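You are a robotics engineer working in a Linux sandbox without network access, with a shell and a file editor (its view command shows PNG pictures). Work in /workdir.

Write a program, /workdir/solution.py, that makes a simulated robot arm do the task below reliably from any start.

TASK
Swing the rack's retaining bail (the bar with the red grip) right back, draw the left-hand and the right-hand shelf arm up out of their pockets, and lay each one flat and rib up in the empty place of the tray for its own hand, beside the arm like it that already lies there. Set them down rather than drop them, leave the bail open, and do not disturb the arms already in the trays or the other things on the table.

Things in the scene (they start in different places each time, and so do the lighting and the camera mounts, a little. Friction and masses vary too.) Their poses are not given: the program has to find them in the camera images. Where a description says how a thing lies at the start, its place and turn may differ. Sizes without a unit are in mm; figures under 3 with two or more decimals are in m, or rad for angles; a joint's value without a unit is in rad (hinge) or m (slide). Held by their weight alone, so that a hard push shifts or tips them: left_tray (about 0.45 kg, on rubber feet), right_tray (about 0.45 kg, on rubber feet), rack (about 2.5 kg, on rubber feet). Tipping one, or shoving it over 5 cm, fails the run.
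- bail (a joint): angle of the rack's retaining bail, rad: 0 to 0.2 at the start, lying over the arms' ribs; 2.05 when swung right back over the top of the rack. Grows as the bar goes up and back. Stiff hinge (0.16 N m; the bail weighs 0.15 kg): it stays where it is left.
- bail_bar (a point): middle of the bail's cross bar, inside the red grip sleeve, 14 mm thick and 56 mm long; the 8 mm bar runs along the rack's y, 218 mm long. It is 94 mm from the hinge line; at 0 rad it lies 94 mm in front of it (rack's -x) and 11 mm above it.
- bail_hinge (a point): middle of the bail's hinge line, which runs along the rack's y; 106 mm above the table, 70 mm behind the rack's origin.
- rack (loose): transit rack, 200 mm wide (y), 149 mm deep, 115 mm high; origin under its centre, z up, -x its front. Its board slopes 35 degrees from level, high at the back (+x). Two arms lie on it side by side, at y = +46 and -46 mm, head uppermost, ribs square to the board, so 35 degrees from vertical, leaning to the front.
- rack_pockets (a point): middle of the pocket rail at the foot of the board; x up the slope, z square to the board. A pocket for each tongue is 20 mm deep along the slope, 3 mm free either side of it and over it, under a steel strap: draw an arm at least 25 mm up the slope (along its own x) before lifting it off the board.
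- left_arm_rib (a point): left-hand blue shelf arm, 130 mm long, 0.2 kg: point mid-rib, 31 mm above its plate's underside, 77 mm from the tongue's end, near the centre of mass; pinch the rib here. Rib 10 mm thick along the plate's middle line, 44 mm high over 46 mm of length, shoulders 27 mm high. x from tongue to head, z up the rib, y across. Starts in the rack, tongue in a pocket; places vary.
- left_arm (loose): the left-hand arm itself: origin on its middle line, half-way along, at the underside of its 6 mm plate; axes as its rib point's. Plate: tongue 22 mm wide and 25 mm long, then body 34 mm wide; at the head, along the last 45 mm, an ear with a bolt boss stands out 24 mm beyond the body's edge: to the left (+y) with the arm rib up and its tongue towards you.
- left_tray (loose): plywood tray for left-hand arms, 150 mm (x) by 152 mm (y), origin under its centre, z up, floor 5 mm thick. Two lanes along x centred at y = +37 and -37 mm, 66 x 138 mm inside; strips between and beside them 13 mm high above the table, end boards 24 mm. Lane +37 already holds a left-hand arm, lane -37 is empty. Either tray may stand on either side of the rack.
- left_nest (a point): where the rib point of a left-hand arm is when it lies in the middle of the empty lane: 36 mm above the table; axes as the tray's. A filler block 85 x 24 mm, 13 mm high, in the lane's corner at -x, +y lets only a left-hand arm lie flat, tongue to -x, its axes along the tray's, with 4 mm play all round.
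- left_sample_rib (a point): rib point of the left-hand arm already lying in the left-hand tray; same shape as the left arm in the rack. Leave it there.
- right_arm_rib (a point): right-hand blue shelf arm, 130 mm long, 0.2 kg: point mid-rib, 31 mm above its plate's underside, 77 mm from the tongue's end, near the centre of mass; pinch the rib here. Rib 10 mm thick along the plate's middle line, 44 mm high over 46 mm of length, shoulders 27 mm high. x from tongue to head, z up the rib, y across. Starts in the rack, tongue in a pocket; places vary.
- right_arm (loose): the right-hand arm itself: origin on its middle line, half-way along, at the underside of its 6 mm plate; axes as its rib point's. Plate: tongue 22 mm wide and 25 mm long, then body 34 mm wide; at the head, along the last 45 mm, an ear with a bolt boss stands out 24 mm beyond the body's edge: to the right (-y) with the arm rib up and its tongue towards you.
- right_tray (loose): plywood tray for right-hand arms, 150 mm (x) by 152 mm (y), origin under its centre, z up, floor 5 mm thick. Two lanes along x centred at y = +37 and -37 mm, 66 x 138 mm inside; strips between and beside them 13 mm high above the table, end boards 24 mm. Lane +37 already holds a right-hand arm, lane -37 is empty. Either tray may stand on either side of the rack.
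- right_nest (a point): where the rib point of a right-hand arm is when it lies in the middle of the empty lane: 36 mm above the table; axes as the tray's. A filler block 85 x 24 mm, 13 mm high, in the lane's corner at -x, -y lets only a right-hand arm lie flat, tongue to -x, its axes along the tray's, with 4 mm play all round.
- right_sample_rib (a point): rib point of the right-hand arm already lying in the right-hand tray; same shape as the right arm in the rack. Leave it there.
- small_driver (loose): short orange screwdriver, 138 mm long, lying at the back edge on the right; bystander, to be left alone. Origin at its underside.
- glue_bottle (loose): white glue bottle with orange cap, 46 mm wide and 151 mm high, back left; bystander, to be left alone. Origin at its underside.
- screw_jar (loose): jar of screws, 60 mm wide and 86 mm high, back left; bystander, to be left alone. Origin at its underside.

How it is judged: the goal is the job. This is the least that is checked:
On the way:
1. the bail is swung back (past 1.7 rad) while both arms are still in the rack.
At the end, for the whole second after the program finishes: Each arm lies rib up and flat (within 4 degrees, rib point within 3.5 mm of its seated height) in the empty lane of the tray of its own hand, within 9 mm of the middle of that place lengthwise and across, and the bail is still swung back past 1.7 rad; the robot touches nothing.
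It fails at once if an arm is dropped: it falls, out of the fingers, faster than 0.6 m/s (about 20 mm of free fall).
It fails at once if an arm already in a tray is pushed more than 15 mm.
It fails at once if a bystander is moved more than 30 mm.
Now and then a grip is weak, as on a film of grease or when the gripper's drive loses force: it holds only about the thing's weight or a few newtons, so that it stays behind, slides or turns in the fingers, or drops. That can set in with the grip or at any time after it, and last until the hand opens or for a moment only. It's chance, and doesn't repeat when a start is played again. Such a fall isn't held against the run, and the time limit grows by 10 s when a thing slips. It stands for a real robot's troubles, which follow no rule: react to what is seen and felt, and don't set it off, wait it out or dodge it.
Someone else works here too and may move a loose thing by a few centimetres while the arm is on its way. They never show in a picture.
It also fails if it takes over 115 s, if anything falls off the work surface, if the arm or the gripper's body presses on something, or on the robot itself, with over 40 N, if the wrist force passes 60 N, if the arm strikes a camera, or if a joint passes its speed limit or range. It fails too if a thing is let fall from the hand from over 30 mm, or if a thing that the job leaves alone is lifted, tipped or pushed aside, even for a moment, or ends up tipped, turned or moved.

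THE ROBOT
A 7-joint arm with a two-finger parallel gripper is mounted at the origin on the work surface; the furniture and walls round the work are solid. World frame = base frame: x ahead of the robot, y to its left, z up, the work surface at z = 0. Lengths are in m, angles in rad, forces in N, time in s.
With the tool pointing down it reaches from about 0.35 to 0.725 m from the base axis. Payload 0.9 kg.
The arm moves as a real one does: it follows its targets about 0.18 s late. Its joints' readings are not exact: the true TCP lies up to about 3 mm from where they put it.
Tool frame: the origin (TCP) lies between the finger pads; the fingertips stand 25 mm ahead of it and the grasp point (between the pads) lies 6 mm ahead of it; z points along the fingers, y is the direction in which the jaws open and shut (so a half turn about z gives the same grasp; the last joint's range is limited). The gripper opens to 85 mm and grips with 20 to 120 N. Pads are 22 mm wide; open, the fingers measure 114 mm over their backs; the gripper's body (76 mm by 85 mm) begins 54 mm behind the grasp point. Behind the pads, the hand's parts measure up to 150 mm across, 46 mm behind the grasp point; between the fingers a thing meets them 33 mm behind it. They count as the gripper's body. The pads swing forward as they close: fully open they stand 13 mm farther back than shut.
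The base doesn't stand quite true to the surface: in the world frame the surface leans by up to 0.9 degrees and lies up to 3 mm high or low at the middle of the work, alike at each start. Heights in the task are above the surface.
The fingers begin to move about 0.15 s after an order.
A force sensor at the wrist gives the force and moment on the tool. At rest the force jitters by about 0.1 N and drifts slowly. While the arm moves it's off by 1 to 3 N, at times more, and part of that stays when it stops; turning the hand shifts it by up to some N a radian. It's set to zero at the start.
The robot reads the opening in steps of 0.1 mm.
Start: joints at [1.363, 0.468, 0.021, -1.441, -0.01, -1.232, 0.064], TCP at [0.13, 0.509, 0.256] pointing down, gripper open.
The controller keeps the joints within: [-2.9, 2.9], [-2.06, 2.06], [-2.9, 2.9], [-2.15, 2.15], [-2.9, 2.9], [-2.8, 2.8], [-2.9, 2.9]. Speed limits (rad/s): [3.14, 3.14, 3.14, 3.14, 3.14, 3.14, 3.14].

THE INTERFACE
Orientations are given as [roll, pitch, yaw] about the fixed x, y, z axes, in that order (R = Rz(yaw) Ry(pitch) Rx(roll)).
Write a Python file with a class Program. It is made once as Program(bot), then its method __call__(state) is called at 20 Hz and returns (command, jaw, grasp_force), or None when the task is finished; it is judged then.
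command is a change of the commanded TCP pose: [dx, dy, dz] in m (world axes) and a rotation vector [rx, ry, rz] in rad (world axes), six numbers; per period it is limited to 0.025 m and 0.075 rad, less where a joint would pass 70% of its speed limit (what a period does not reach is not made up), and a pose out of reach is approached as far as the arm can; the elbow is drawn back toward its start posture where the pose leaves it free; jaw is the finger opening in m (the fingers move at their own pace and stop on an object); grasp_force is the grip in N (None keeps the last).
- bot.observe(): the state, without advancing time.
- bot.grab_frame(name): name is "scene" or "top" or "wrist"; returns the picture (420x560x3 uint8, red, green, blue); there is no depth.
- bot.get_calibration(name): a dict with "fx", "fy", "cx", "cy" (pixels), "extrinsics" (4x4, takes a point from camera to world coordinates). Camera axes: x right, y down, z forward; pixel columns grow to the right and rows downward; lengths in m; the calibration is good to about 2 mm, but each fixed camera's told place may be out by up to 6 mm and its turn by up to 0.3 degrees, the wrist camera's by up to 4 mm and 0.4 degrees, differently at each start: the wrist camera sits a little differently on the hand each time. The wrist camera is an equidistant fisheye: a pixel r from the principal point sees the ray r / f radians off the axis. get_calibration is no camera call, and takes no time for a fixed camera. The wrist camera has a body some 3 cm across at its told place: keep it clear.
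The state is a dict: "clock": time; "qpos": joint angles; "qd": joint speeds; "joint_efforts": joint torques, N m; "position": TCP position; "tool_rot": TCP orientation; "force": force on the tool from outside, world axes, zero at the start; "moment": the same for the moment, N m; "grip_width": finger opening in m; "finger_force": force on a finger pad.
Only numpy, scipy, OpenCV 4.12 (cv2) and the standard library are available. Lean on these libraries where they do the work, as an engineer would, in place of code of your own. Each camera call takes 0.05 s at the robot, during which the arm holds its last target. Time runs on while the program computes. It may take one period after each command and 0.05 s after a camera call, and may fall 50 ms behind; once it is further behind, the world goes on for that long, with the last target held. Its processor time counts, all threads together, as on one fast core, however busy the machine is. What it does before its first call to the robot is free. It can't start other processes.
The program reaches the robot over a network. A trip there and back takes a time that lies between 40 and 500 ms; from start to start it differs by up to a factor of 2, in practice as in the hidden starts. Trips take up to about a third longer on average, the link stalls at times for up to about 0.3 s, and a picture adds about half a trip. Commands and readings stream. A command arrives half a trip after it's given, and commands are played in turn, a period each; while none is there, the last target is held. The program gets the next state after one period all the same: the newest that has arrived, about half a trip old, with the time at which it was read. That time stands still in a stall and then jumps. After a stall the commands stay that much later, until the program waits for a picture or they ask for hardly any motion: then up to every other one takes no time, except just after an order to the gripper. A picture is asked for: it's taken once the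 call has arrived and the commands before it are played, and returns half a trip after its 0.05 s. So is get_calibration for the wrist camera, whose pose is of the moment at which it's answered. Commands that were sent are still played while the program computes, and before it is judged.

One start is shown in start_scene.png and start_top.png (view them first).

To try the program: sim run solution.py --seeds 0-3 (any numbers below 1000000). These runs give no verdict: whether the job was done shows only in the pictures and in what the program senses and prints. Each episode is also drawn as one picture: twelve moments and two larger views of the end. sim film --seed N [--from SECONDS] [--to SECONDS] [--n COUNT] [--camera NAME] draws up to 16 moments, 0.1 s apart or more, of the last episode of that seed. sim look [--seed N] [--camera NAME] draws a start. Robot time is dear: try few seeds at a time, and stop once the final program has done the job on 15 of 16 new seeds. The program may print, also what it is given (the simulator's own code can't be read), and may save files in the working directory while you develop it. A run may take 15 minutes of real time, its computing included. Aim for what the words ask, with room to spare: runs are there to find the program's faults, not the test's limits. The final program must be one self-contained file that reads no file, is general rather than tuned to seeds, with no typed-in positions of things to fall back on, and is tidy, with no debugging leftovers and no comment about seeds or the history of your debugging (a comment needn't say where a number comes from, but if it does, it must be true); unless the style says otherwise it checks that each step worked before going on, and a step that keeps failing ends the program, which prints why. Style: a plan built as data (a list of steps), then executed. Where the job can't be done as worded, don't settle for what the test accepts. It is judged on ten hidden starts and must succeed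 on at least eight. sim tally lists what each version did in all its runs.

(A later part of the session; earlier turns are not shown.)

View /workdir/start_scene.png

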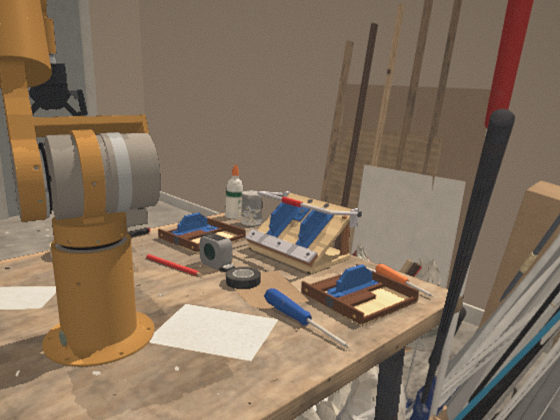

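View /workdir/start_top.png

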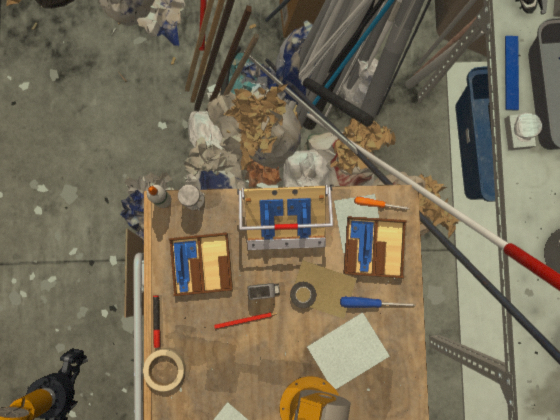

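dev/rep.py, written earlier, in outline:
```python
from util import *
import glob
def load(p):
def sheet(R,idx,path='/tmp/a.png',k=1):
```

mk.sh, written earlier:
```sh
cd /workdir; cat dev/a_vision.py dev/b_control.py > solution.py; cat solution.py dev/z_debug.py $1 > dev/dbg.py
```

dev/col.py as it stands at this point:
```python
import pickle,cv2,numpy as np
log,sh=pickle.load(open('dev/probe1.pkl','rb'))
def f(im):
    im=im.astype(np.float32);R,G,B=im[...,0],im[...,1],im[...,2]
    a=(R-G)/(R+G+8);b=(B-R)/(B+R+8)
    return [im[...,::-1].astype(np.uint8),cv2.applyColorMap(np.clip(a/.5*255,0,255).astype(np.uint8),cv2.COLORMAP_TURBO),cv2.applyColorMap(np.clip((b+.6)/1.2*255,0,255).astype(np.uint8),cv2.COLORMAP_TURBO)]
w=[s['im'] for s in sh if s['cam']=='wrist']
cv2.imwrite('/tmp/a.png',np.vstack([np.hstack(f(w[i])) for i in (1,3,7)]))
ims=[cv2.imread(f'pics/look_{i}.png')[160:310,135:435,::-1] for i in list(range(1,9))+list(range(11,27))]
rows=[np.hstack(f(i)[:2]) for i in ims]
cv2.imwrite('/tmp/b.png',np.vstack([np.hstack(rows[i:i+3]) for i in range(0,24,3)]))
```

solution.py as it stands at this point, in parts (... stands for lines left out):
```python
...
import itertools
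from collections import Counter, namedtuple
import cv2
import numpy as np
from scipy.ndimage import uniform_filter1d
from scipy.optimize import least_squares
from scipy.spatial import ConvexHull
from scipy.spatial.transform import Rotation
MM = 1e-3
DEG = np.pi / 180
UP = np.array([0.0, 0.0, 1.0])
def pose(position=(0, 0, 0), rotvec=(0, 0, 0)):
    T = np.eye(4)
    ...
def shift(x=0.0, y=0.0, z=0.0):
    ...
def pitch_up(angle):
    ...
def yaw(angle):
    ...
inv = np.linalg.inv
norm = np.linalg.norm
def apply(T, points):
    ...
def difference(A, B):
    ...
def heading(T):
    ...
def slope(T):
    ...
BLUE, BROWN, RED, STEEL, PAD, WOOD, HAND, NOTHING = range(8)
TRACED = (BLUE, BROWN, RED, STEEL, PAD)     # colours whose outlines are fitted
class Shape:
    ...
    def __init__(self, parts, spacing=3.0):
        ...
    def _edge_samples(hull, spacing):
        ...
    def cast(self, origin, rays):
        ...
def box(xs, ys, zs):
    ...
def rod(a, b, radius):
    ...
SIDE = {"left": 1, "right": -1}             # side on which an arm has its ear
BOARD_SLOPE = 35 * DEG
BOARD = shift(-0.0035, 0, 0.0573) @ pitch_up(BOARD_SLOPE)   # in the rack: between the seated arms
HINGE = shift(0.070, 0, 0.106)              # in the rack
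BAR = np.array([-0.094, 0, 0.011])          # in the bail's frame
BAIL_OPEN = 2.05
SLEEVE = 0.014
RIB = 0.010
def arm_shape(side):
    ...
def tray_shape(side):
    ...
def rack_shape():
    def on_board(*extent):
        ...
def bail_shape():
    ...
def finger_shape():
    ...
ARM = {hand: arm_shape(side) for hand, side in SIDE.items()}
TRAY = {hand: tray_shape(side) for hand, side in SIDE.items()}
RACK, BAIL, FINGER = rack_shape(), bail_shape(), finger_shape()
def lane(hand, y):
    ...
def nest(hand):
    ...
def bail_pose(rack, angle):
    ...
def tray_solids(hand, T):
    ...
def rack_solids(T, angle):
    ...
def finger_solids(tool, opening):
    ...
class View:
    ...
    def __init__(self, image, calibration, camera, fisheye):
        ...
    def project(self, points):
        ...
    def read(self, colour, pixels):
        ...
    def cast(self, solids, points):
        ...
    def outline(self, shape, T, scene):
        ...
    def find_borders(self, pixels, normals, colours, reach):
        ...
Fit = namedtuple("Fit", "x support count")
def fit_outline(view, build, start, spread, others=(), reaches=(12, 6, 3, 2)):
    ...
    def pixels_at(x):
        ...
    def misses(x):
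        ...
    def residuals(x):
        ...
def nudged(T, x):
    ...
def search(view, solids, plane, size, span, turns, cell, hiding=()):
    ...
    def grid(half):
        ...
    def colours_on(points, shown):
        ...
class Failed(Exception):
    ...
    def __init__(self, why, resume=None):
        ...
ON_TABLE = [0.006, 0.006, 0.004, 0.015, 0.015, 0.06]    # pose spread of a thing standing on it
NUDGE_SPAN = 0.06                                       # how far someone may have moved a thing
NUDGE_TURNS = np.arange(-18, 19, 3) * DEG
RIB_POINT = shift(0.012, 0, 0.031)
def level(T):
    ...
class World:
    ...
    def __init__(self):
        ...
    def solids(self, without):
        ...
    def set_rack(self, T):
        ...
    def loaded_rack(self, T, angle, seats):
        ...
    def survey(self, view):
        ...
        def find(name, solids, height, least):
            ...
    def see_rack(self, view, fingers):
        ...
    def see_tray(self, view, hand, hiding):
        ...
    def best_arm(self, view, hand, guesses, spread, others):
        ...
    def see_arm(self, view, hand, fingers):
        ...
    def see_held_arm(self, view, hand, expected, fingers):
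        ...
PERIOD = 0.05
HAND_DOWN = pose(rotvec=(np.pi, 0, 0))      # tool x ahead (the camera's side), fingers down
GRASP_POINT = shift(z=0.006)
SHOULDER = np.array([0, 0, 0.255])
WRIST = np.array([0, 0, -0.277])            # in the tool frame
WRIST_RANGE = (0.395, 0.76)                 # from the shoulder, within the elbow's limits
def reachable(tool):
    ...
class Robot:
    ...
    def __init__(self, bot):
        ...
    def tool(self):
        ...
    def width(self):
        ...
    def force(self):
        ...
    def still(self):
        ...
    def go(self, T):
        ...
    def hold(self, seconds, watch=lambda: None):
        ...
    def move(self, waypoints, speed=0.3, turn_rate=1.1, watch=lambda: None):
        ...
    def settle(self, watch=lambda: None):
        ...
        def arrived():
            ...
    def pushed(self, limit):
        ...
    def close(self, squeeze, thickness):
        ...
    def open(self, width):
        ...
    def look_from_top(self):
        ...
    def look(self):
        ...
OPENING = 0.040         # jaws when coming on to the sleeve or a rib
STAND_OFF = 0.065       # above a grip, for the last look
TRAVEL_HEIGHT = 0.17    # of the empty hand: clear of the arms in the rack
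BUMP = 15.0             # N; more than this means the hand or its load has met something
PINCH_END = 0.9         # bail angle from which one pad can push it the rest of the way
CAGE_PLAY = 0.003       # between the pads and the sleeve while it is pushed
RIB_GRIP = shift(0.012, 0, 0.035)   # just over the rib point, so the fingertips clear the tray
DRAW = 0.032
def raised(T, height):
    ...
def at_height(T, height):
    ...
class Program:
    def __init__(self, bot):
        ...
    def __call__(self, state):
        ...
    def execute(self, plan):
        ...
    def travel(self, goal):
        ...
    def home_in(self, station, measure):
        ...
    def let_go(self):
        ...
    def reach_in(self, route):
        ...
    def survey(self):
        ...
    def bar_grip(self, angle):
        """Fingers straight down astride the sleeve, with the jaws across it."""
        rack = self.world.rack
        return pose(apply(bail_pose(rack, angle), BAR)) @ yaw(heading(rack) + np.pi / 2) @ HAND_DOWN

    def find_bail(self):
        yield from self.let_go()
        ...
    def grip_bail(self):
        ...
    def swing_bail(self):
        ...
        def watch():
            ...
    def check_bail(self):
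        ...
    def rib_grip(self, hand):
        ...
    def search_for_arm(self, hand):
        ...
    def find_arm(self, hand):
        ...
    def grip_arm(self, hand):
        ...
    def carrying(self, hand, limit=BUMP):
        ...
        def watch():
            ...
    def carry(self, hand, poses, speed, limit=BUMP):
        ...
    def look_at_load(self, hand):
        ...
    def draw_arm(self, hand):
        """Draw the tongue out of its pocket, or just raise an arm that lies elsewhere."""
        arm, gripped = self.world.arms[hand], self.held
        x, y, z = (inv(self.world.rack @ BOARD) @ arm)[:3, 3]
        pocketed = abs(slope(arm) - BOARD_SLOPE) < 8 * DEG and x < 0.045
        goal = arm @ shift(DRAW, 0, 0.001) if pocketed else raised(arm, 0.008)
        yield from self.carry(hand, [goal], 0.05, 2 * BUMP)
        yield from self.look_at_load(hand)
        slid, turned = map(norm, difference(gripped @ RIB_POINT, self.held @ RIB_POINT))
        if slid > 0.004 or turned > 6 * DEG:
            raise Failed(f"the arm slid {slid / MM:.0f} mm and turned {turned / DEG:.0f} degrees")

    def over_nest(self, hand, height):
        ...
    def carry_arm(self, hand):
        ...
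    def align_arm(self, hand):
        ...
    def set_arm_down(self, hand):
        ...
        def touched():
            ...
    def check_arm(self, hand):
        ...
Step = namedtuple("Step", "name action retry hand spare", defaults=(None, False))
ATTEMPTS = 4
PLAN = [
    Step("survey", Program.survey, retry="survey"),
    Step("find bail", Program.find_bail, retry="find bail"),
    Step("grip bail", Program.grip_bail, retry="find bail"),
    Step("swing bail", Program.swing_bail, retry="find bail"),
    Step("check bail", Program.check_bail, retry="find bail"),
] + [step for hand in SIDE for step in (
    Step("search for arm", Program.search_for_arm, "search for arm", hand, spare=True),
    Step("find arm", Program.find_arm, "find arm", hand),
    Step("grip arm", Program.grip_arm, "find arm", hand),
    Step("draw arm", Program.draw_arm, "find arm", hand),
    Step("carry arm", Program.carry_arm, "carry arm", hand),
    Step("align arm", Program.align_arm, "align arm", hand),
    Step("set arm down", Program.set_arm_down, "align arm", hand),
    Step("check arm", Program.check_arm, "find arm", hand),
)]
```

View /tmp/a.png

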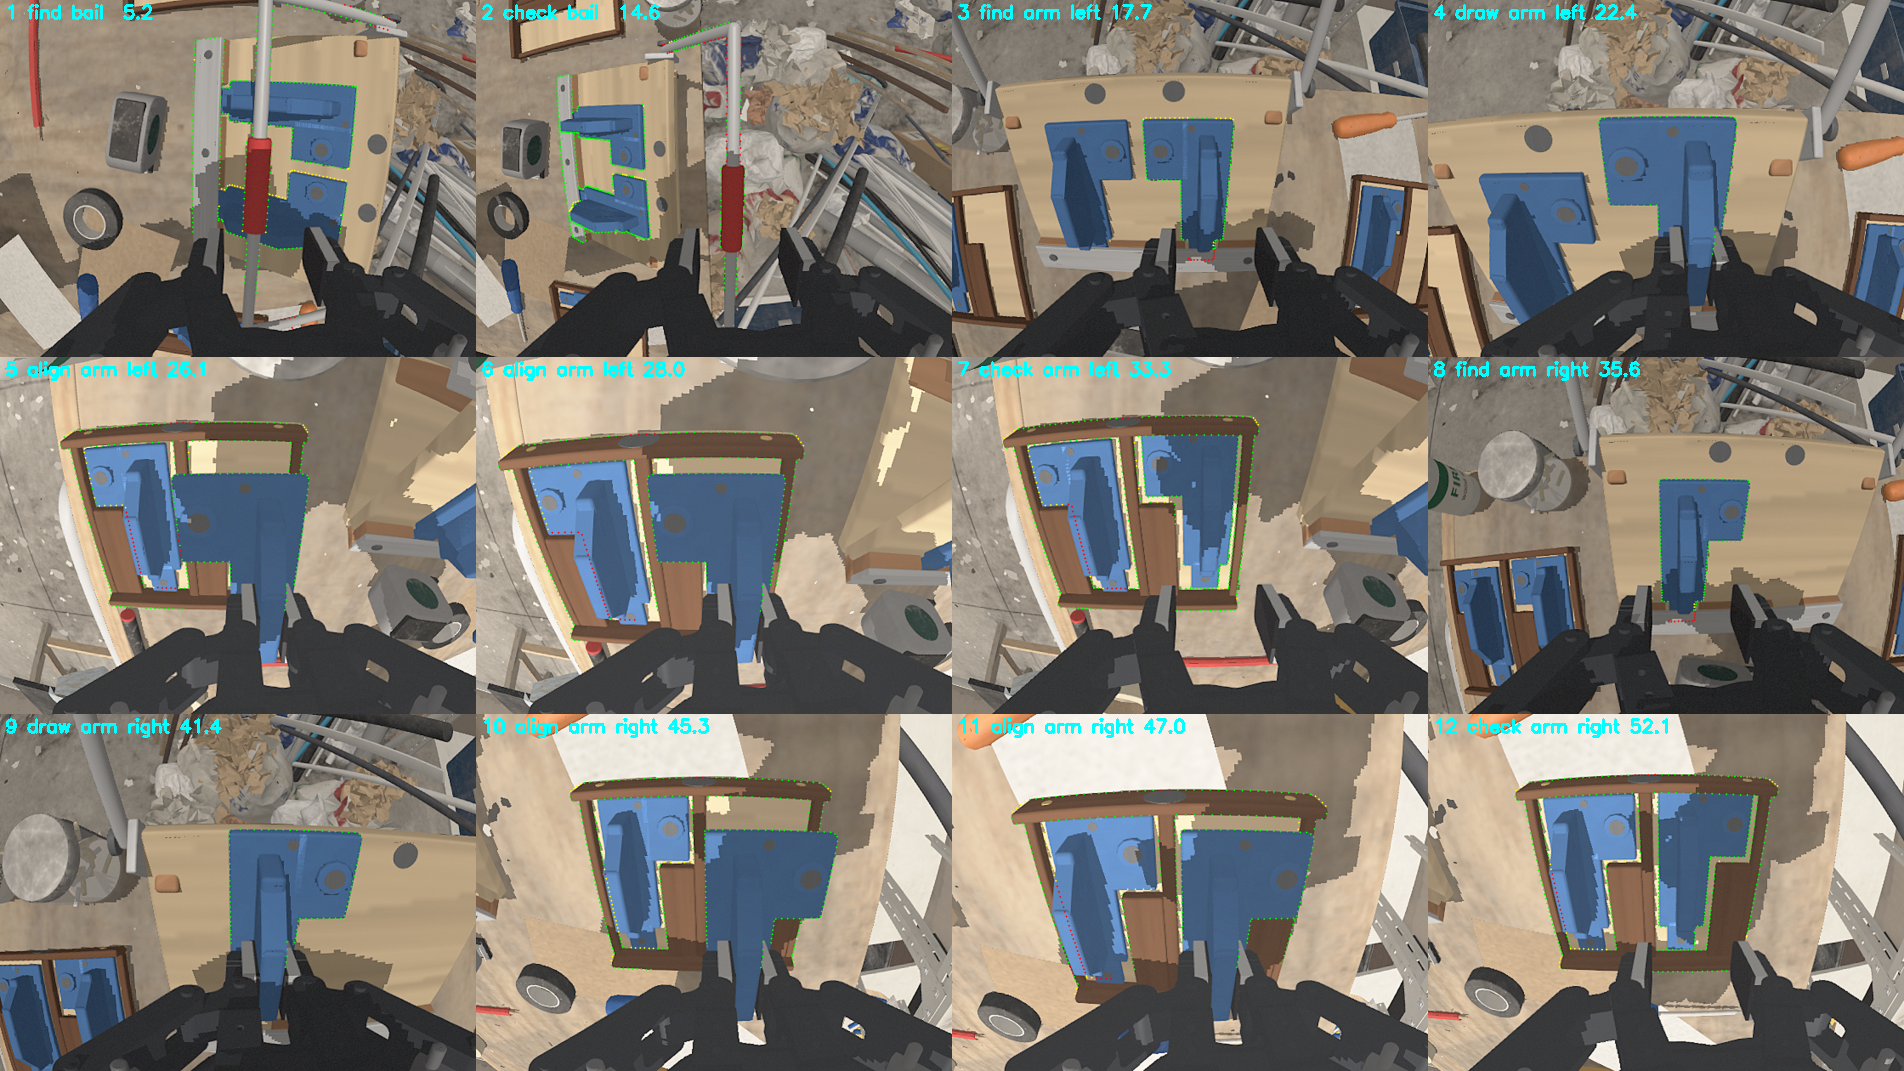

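```bash
cd /workdir && cat > dev/plot.py <<'E'
from rep import *
def plot(R,t0=0,t1=None,path='/tmp/b.png'):
    S=[s[0] for s in R['states']];t=np.array([s['clock'] for s in S]);t1=t1 or t[-1];Wd=1900
    F=np.array([s['force'] for s in S]);M=np.array([s['moment'] for s in S]);P=np.array([s['position'] for s in S])
    rows=[('force',F,-20,20),('moment',M,-1,1),('finger F / width',np.array([[s['finger_force'],s['grip_width']*1000] for s in S]),0,60),('z',P[:,2:]*1000,0,260)]
    im=np.full((4*250,Wd,3),255,np.uint8);X=lambda a:((a-t0)/(t1-t0)*Wd)
    for a in range(int(t0),int(t1)+1):
        cv2.line(im,(int(X(a)),0),(int(X(a)),1000),(235,235,235));cv2.putText(im,str(a),(int(X(a)),995),0,.35,(0,0,0))
    for j,(a,n) in enumerate(R['steps']): cv2.line(im,(int(X(a)),0),(int(X(a)),1000),(150,150,150));cv2.putText(im,n,(int(X(a)),12+12*(j%2)),0,.4,(0,0,0))
    for r,(n,Y,lo,hi) in enumerate(rows):
        for g in np.linspace(lo,hi,5): y=int(r*250+245-(g-lo)/(hi-lo)*240);cv2.line(im,(0,y),(Wd,y),(220,220,220));cv2.putText(im,f'{g:g}',(0,y),0,.4,(0,0,0))
        cv2.putText(im,n,(30,r*250+45),0,.5,(0,0,0))
        for k in range(Y.shape[1]): cv2.polylines(im,[np.c_[X(t),r*250+245-(np.clip(Y[:,k],lo,hi)-lo)/(hi-lo)*240].astype(np.int32)],False,[(0,0,220),(0,160,0),(220,0,0)][k],1,cv2.LINE_AA)
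    cv2.imwrite(path,im)
if __name__=='__main__': plot(load(sys.argv[1]),*map(float,sys.argv[2:]))
E
python3 dev/plot.py -1
```

View /tmp/b.png

View /workdir/pics/film_3_0.png

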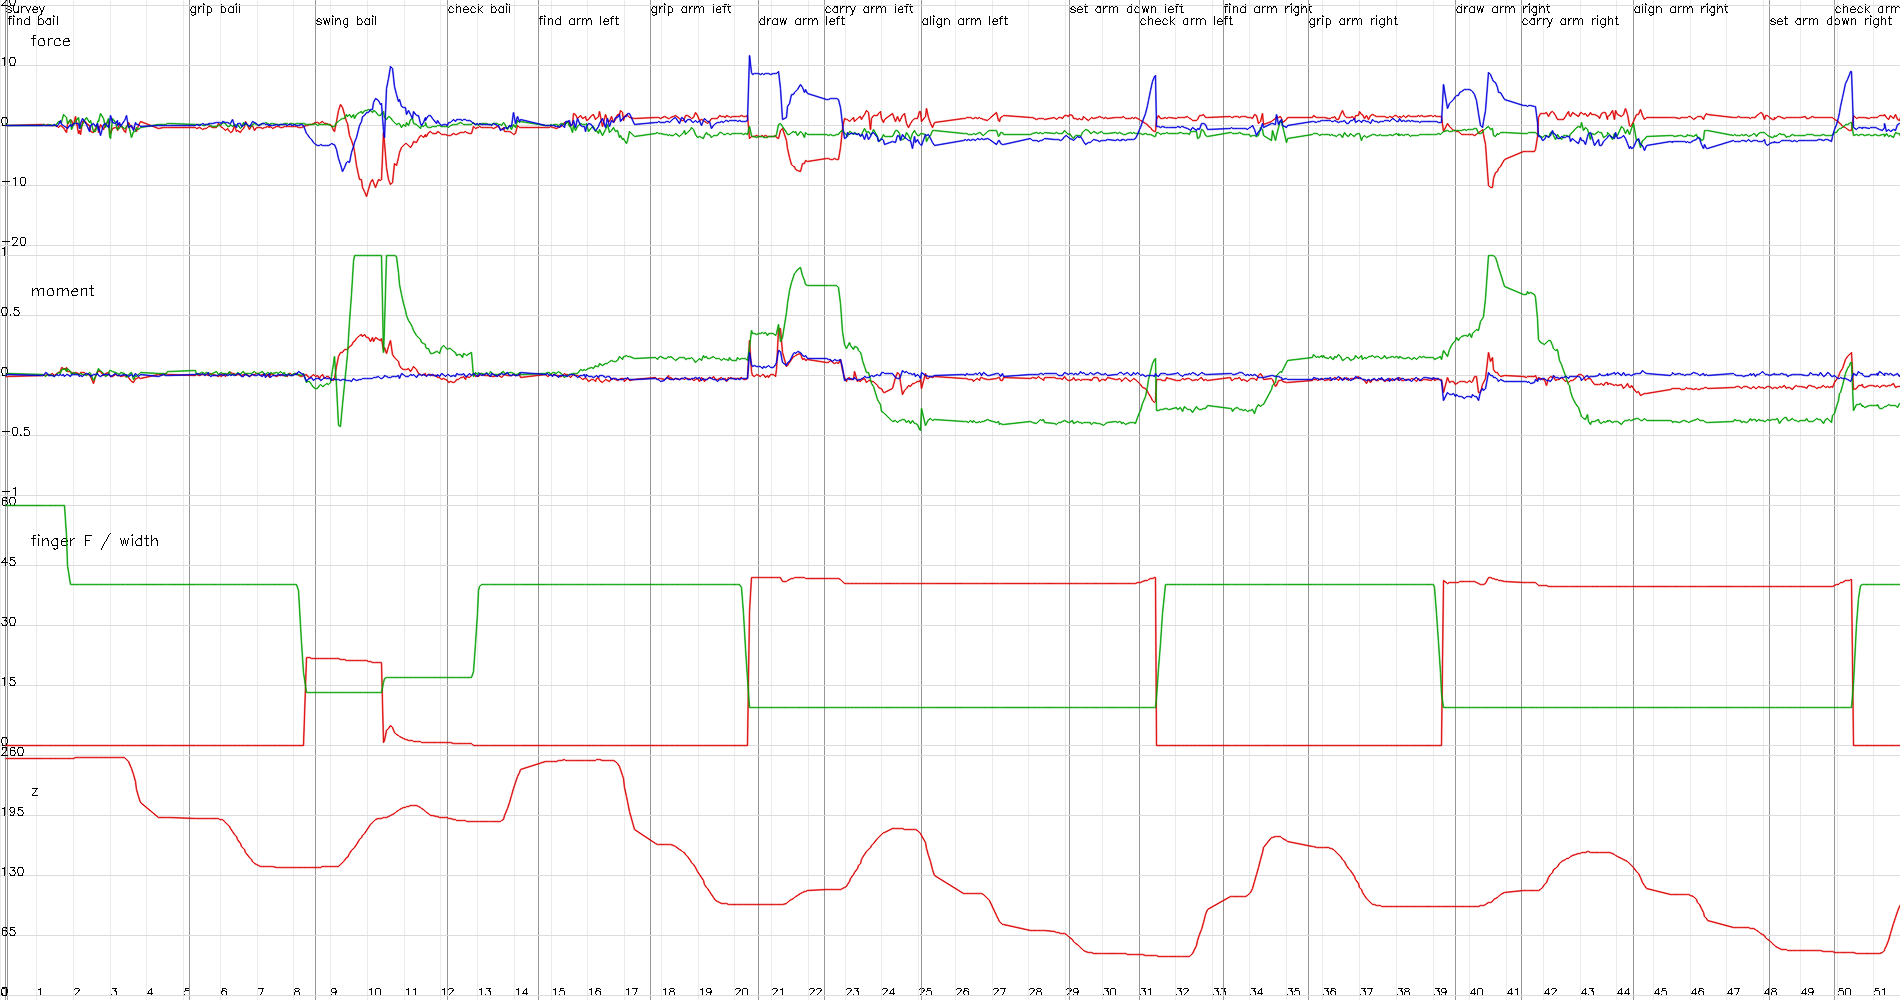

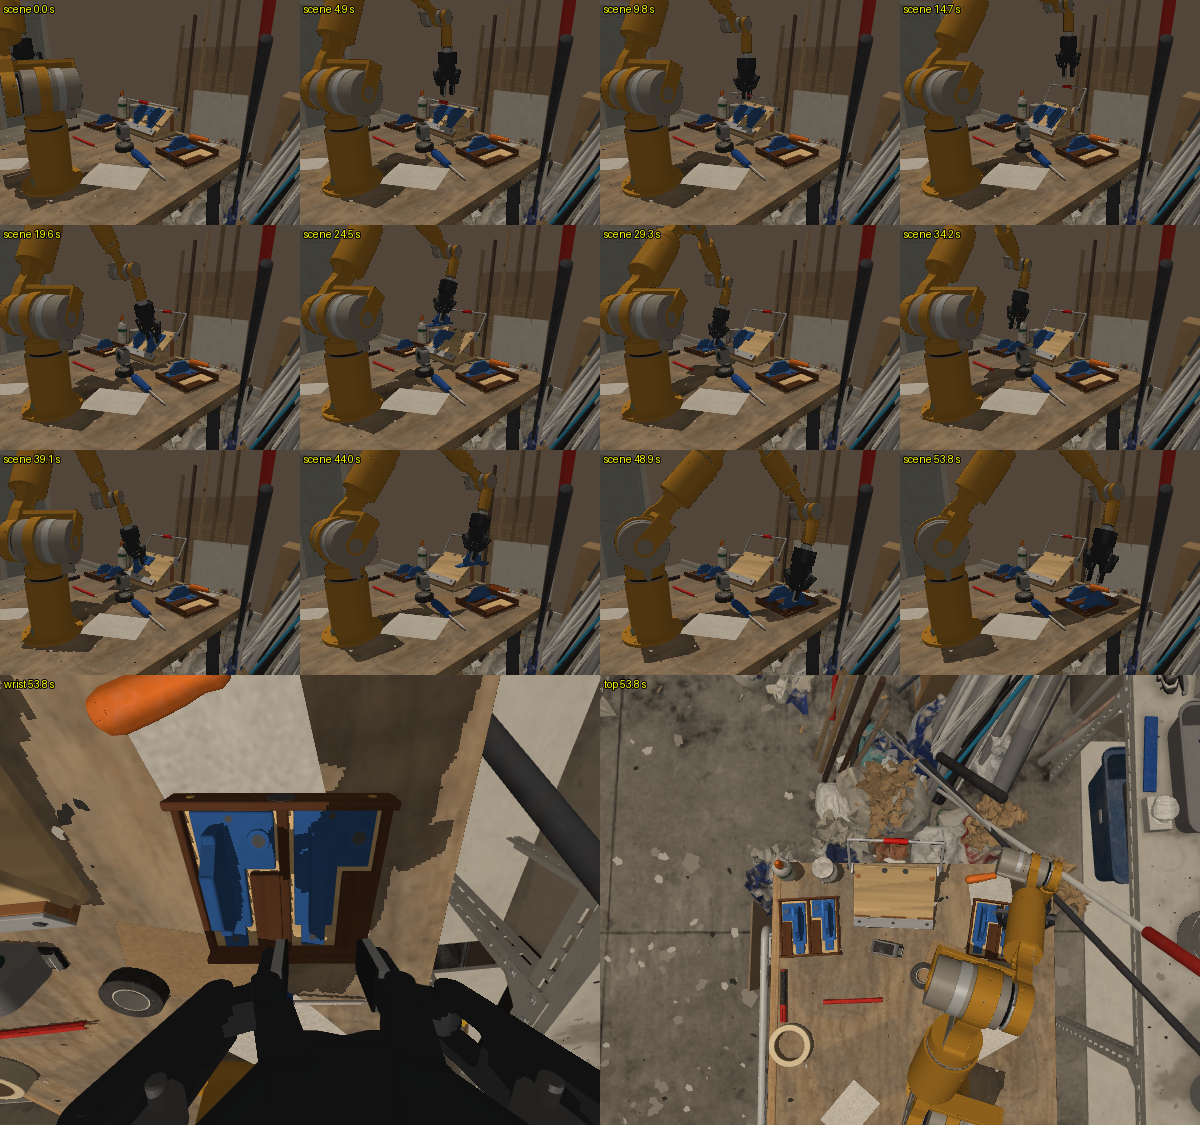

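```bash
cd /workdir && python3 - <<'E'
s=open('dev/b_control.py').read()
s=s.replace("""        rack = self.world.rack
        return pose(apply(bail_pose(rack, angle), BAR)) @ yaw(heading(rack) + np.pi / 2) @ HAND_DOWN
""","""        rack = self.world.rack
        bar = apply(bail_pose(rack, angle), BAR)
        rolled = 0.55 * SLEEVE * min(angle, 1.45)       # the rising sleeve rolls down the pad
        return raised(pose(bar) @ yaw(heading(rack) + np.pi / 2) @ HAND_DOWN, rolled - 0.005)
""")
s=s.replace("""        goal = arm @ shift(DRAW, 0, 0.001) if pocketed else raised(arm, 0.008)
        yield from self.carry(hand, [goal], 0.05, 2 * BUMP)""","""        route = [arm @ shift(0.002, 0, 0.0018), arm @ shift(DRAW, 0, 0.0028)]
        yield from self.carry(hand, route if pocketed else [raised(arm, 0.008)], 0.05, 2 * BUMP)""")
open('dev/b_control.py','w').write(s)
E
sh dev/mk.sh; time sim run dev/dbg.py --seeds 1-6; ls dev/rec
```

```text
seed 1: ran (60.68 s, 2.18 s of it while the program computed)
  peaks (forces smoothed over 0.04 s; joint_speed as a share of its limit): {'wrist_N': 14.77, 'joint_speed': 0.45}
  printed:
    /workdir/dev/rec/1799215534.pkl
    Done: the bail is open and both arms were seen seated in their trays.
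seed 2: ran (57.24 s, 2.23 s of it while the program computed)
  peaks (forces smoothed over 0.04 s; joint_speed as a share of its limit): {'wrist_N': 11.49, 'joint_speed': 0.44}
  printed:
    /workdir/dev/rec/1799215534.pkl
    Done: the bail is open and both arms were seen seated in their trays.
seed 3: ran (58.93 s, 1.51 s of it while the program computed)
  peaks (forces smoothed over 0.04 s; joint_speed as a share of its limit): {'wrist_N': 13.83, 'joint_speed': 0.35}
  printed:
    /workdir/dev/rec/1799215534.pkl
    Done: the bail is open and both arms were seen seated in their trays.
seed 4: ran (55.12 s, 1.43 s of it while the program computed)
  peaks (forces smoothed over 0.04 s; joint_speed as a share of its limit): {'wrist_N': 32.24, 'joint_speed': 0.37}
  printed:
    /workdir/dev/rec/1799215534.pkl
    24.5 s, draw arm left: the arm slid 31 mm and turned 0 degrees
    33.3 s, draw arm left: the arm slid 5 mm and turned 3 degrees
    43.5 s, draw arm left: the arm slid 5 mm and turned 3 degrees
    53.4 s, draw arm left: the arm met something
    Stopping: 'draw arm left' failed 4 times.
seed 5: ran (56.99 s, 1.78 s of it while the program computed)
  peaks (forces smoothed over 0.04 s; joint_speed as a share of its limit): {'wrist_N': 17.71, 'joint_speed': 0.45}
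  printed:
    /workdir/dev/rec/1799215593.pkl
    Done: the bail is open and both arms were seen seated in their trays.
seed 6: ran (56.72 s, 1.69 s of it while the program computed)
  peaks (forces smoothed over 0.04 s; joint_speed as a share of its limit): {'wrist_N': 11.34, 'joint_speed': 0.35}
  printed:
    /workdir/dev/rec/1799215593.pkl
    Done: the bail is open and both arms were seen seated in their trays.
seed 1 drawn, picture: /workdir/pics/film_9_1.png
seed 2 drawn, picture: /workdir/pics/film_9_2.png
seed 3 drawn, picture: /workdir/pics/film_9_3.png
seed 4 drawn, picture: /workdir/pics/film_9_4.png
seed 5 drawn, picture: /workdir/pics/film_9_5.png
seed 6 drawn, picture: /workdir/pics/film_9_6.png
6 run
1799215418.pkl
1799215534.pkl
1799215593.pkl

real	2m12.774s
user	0m0.031s
sys	0m0.000s
```

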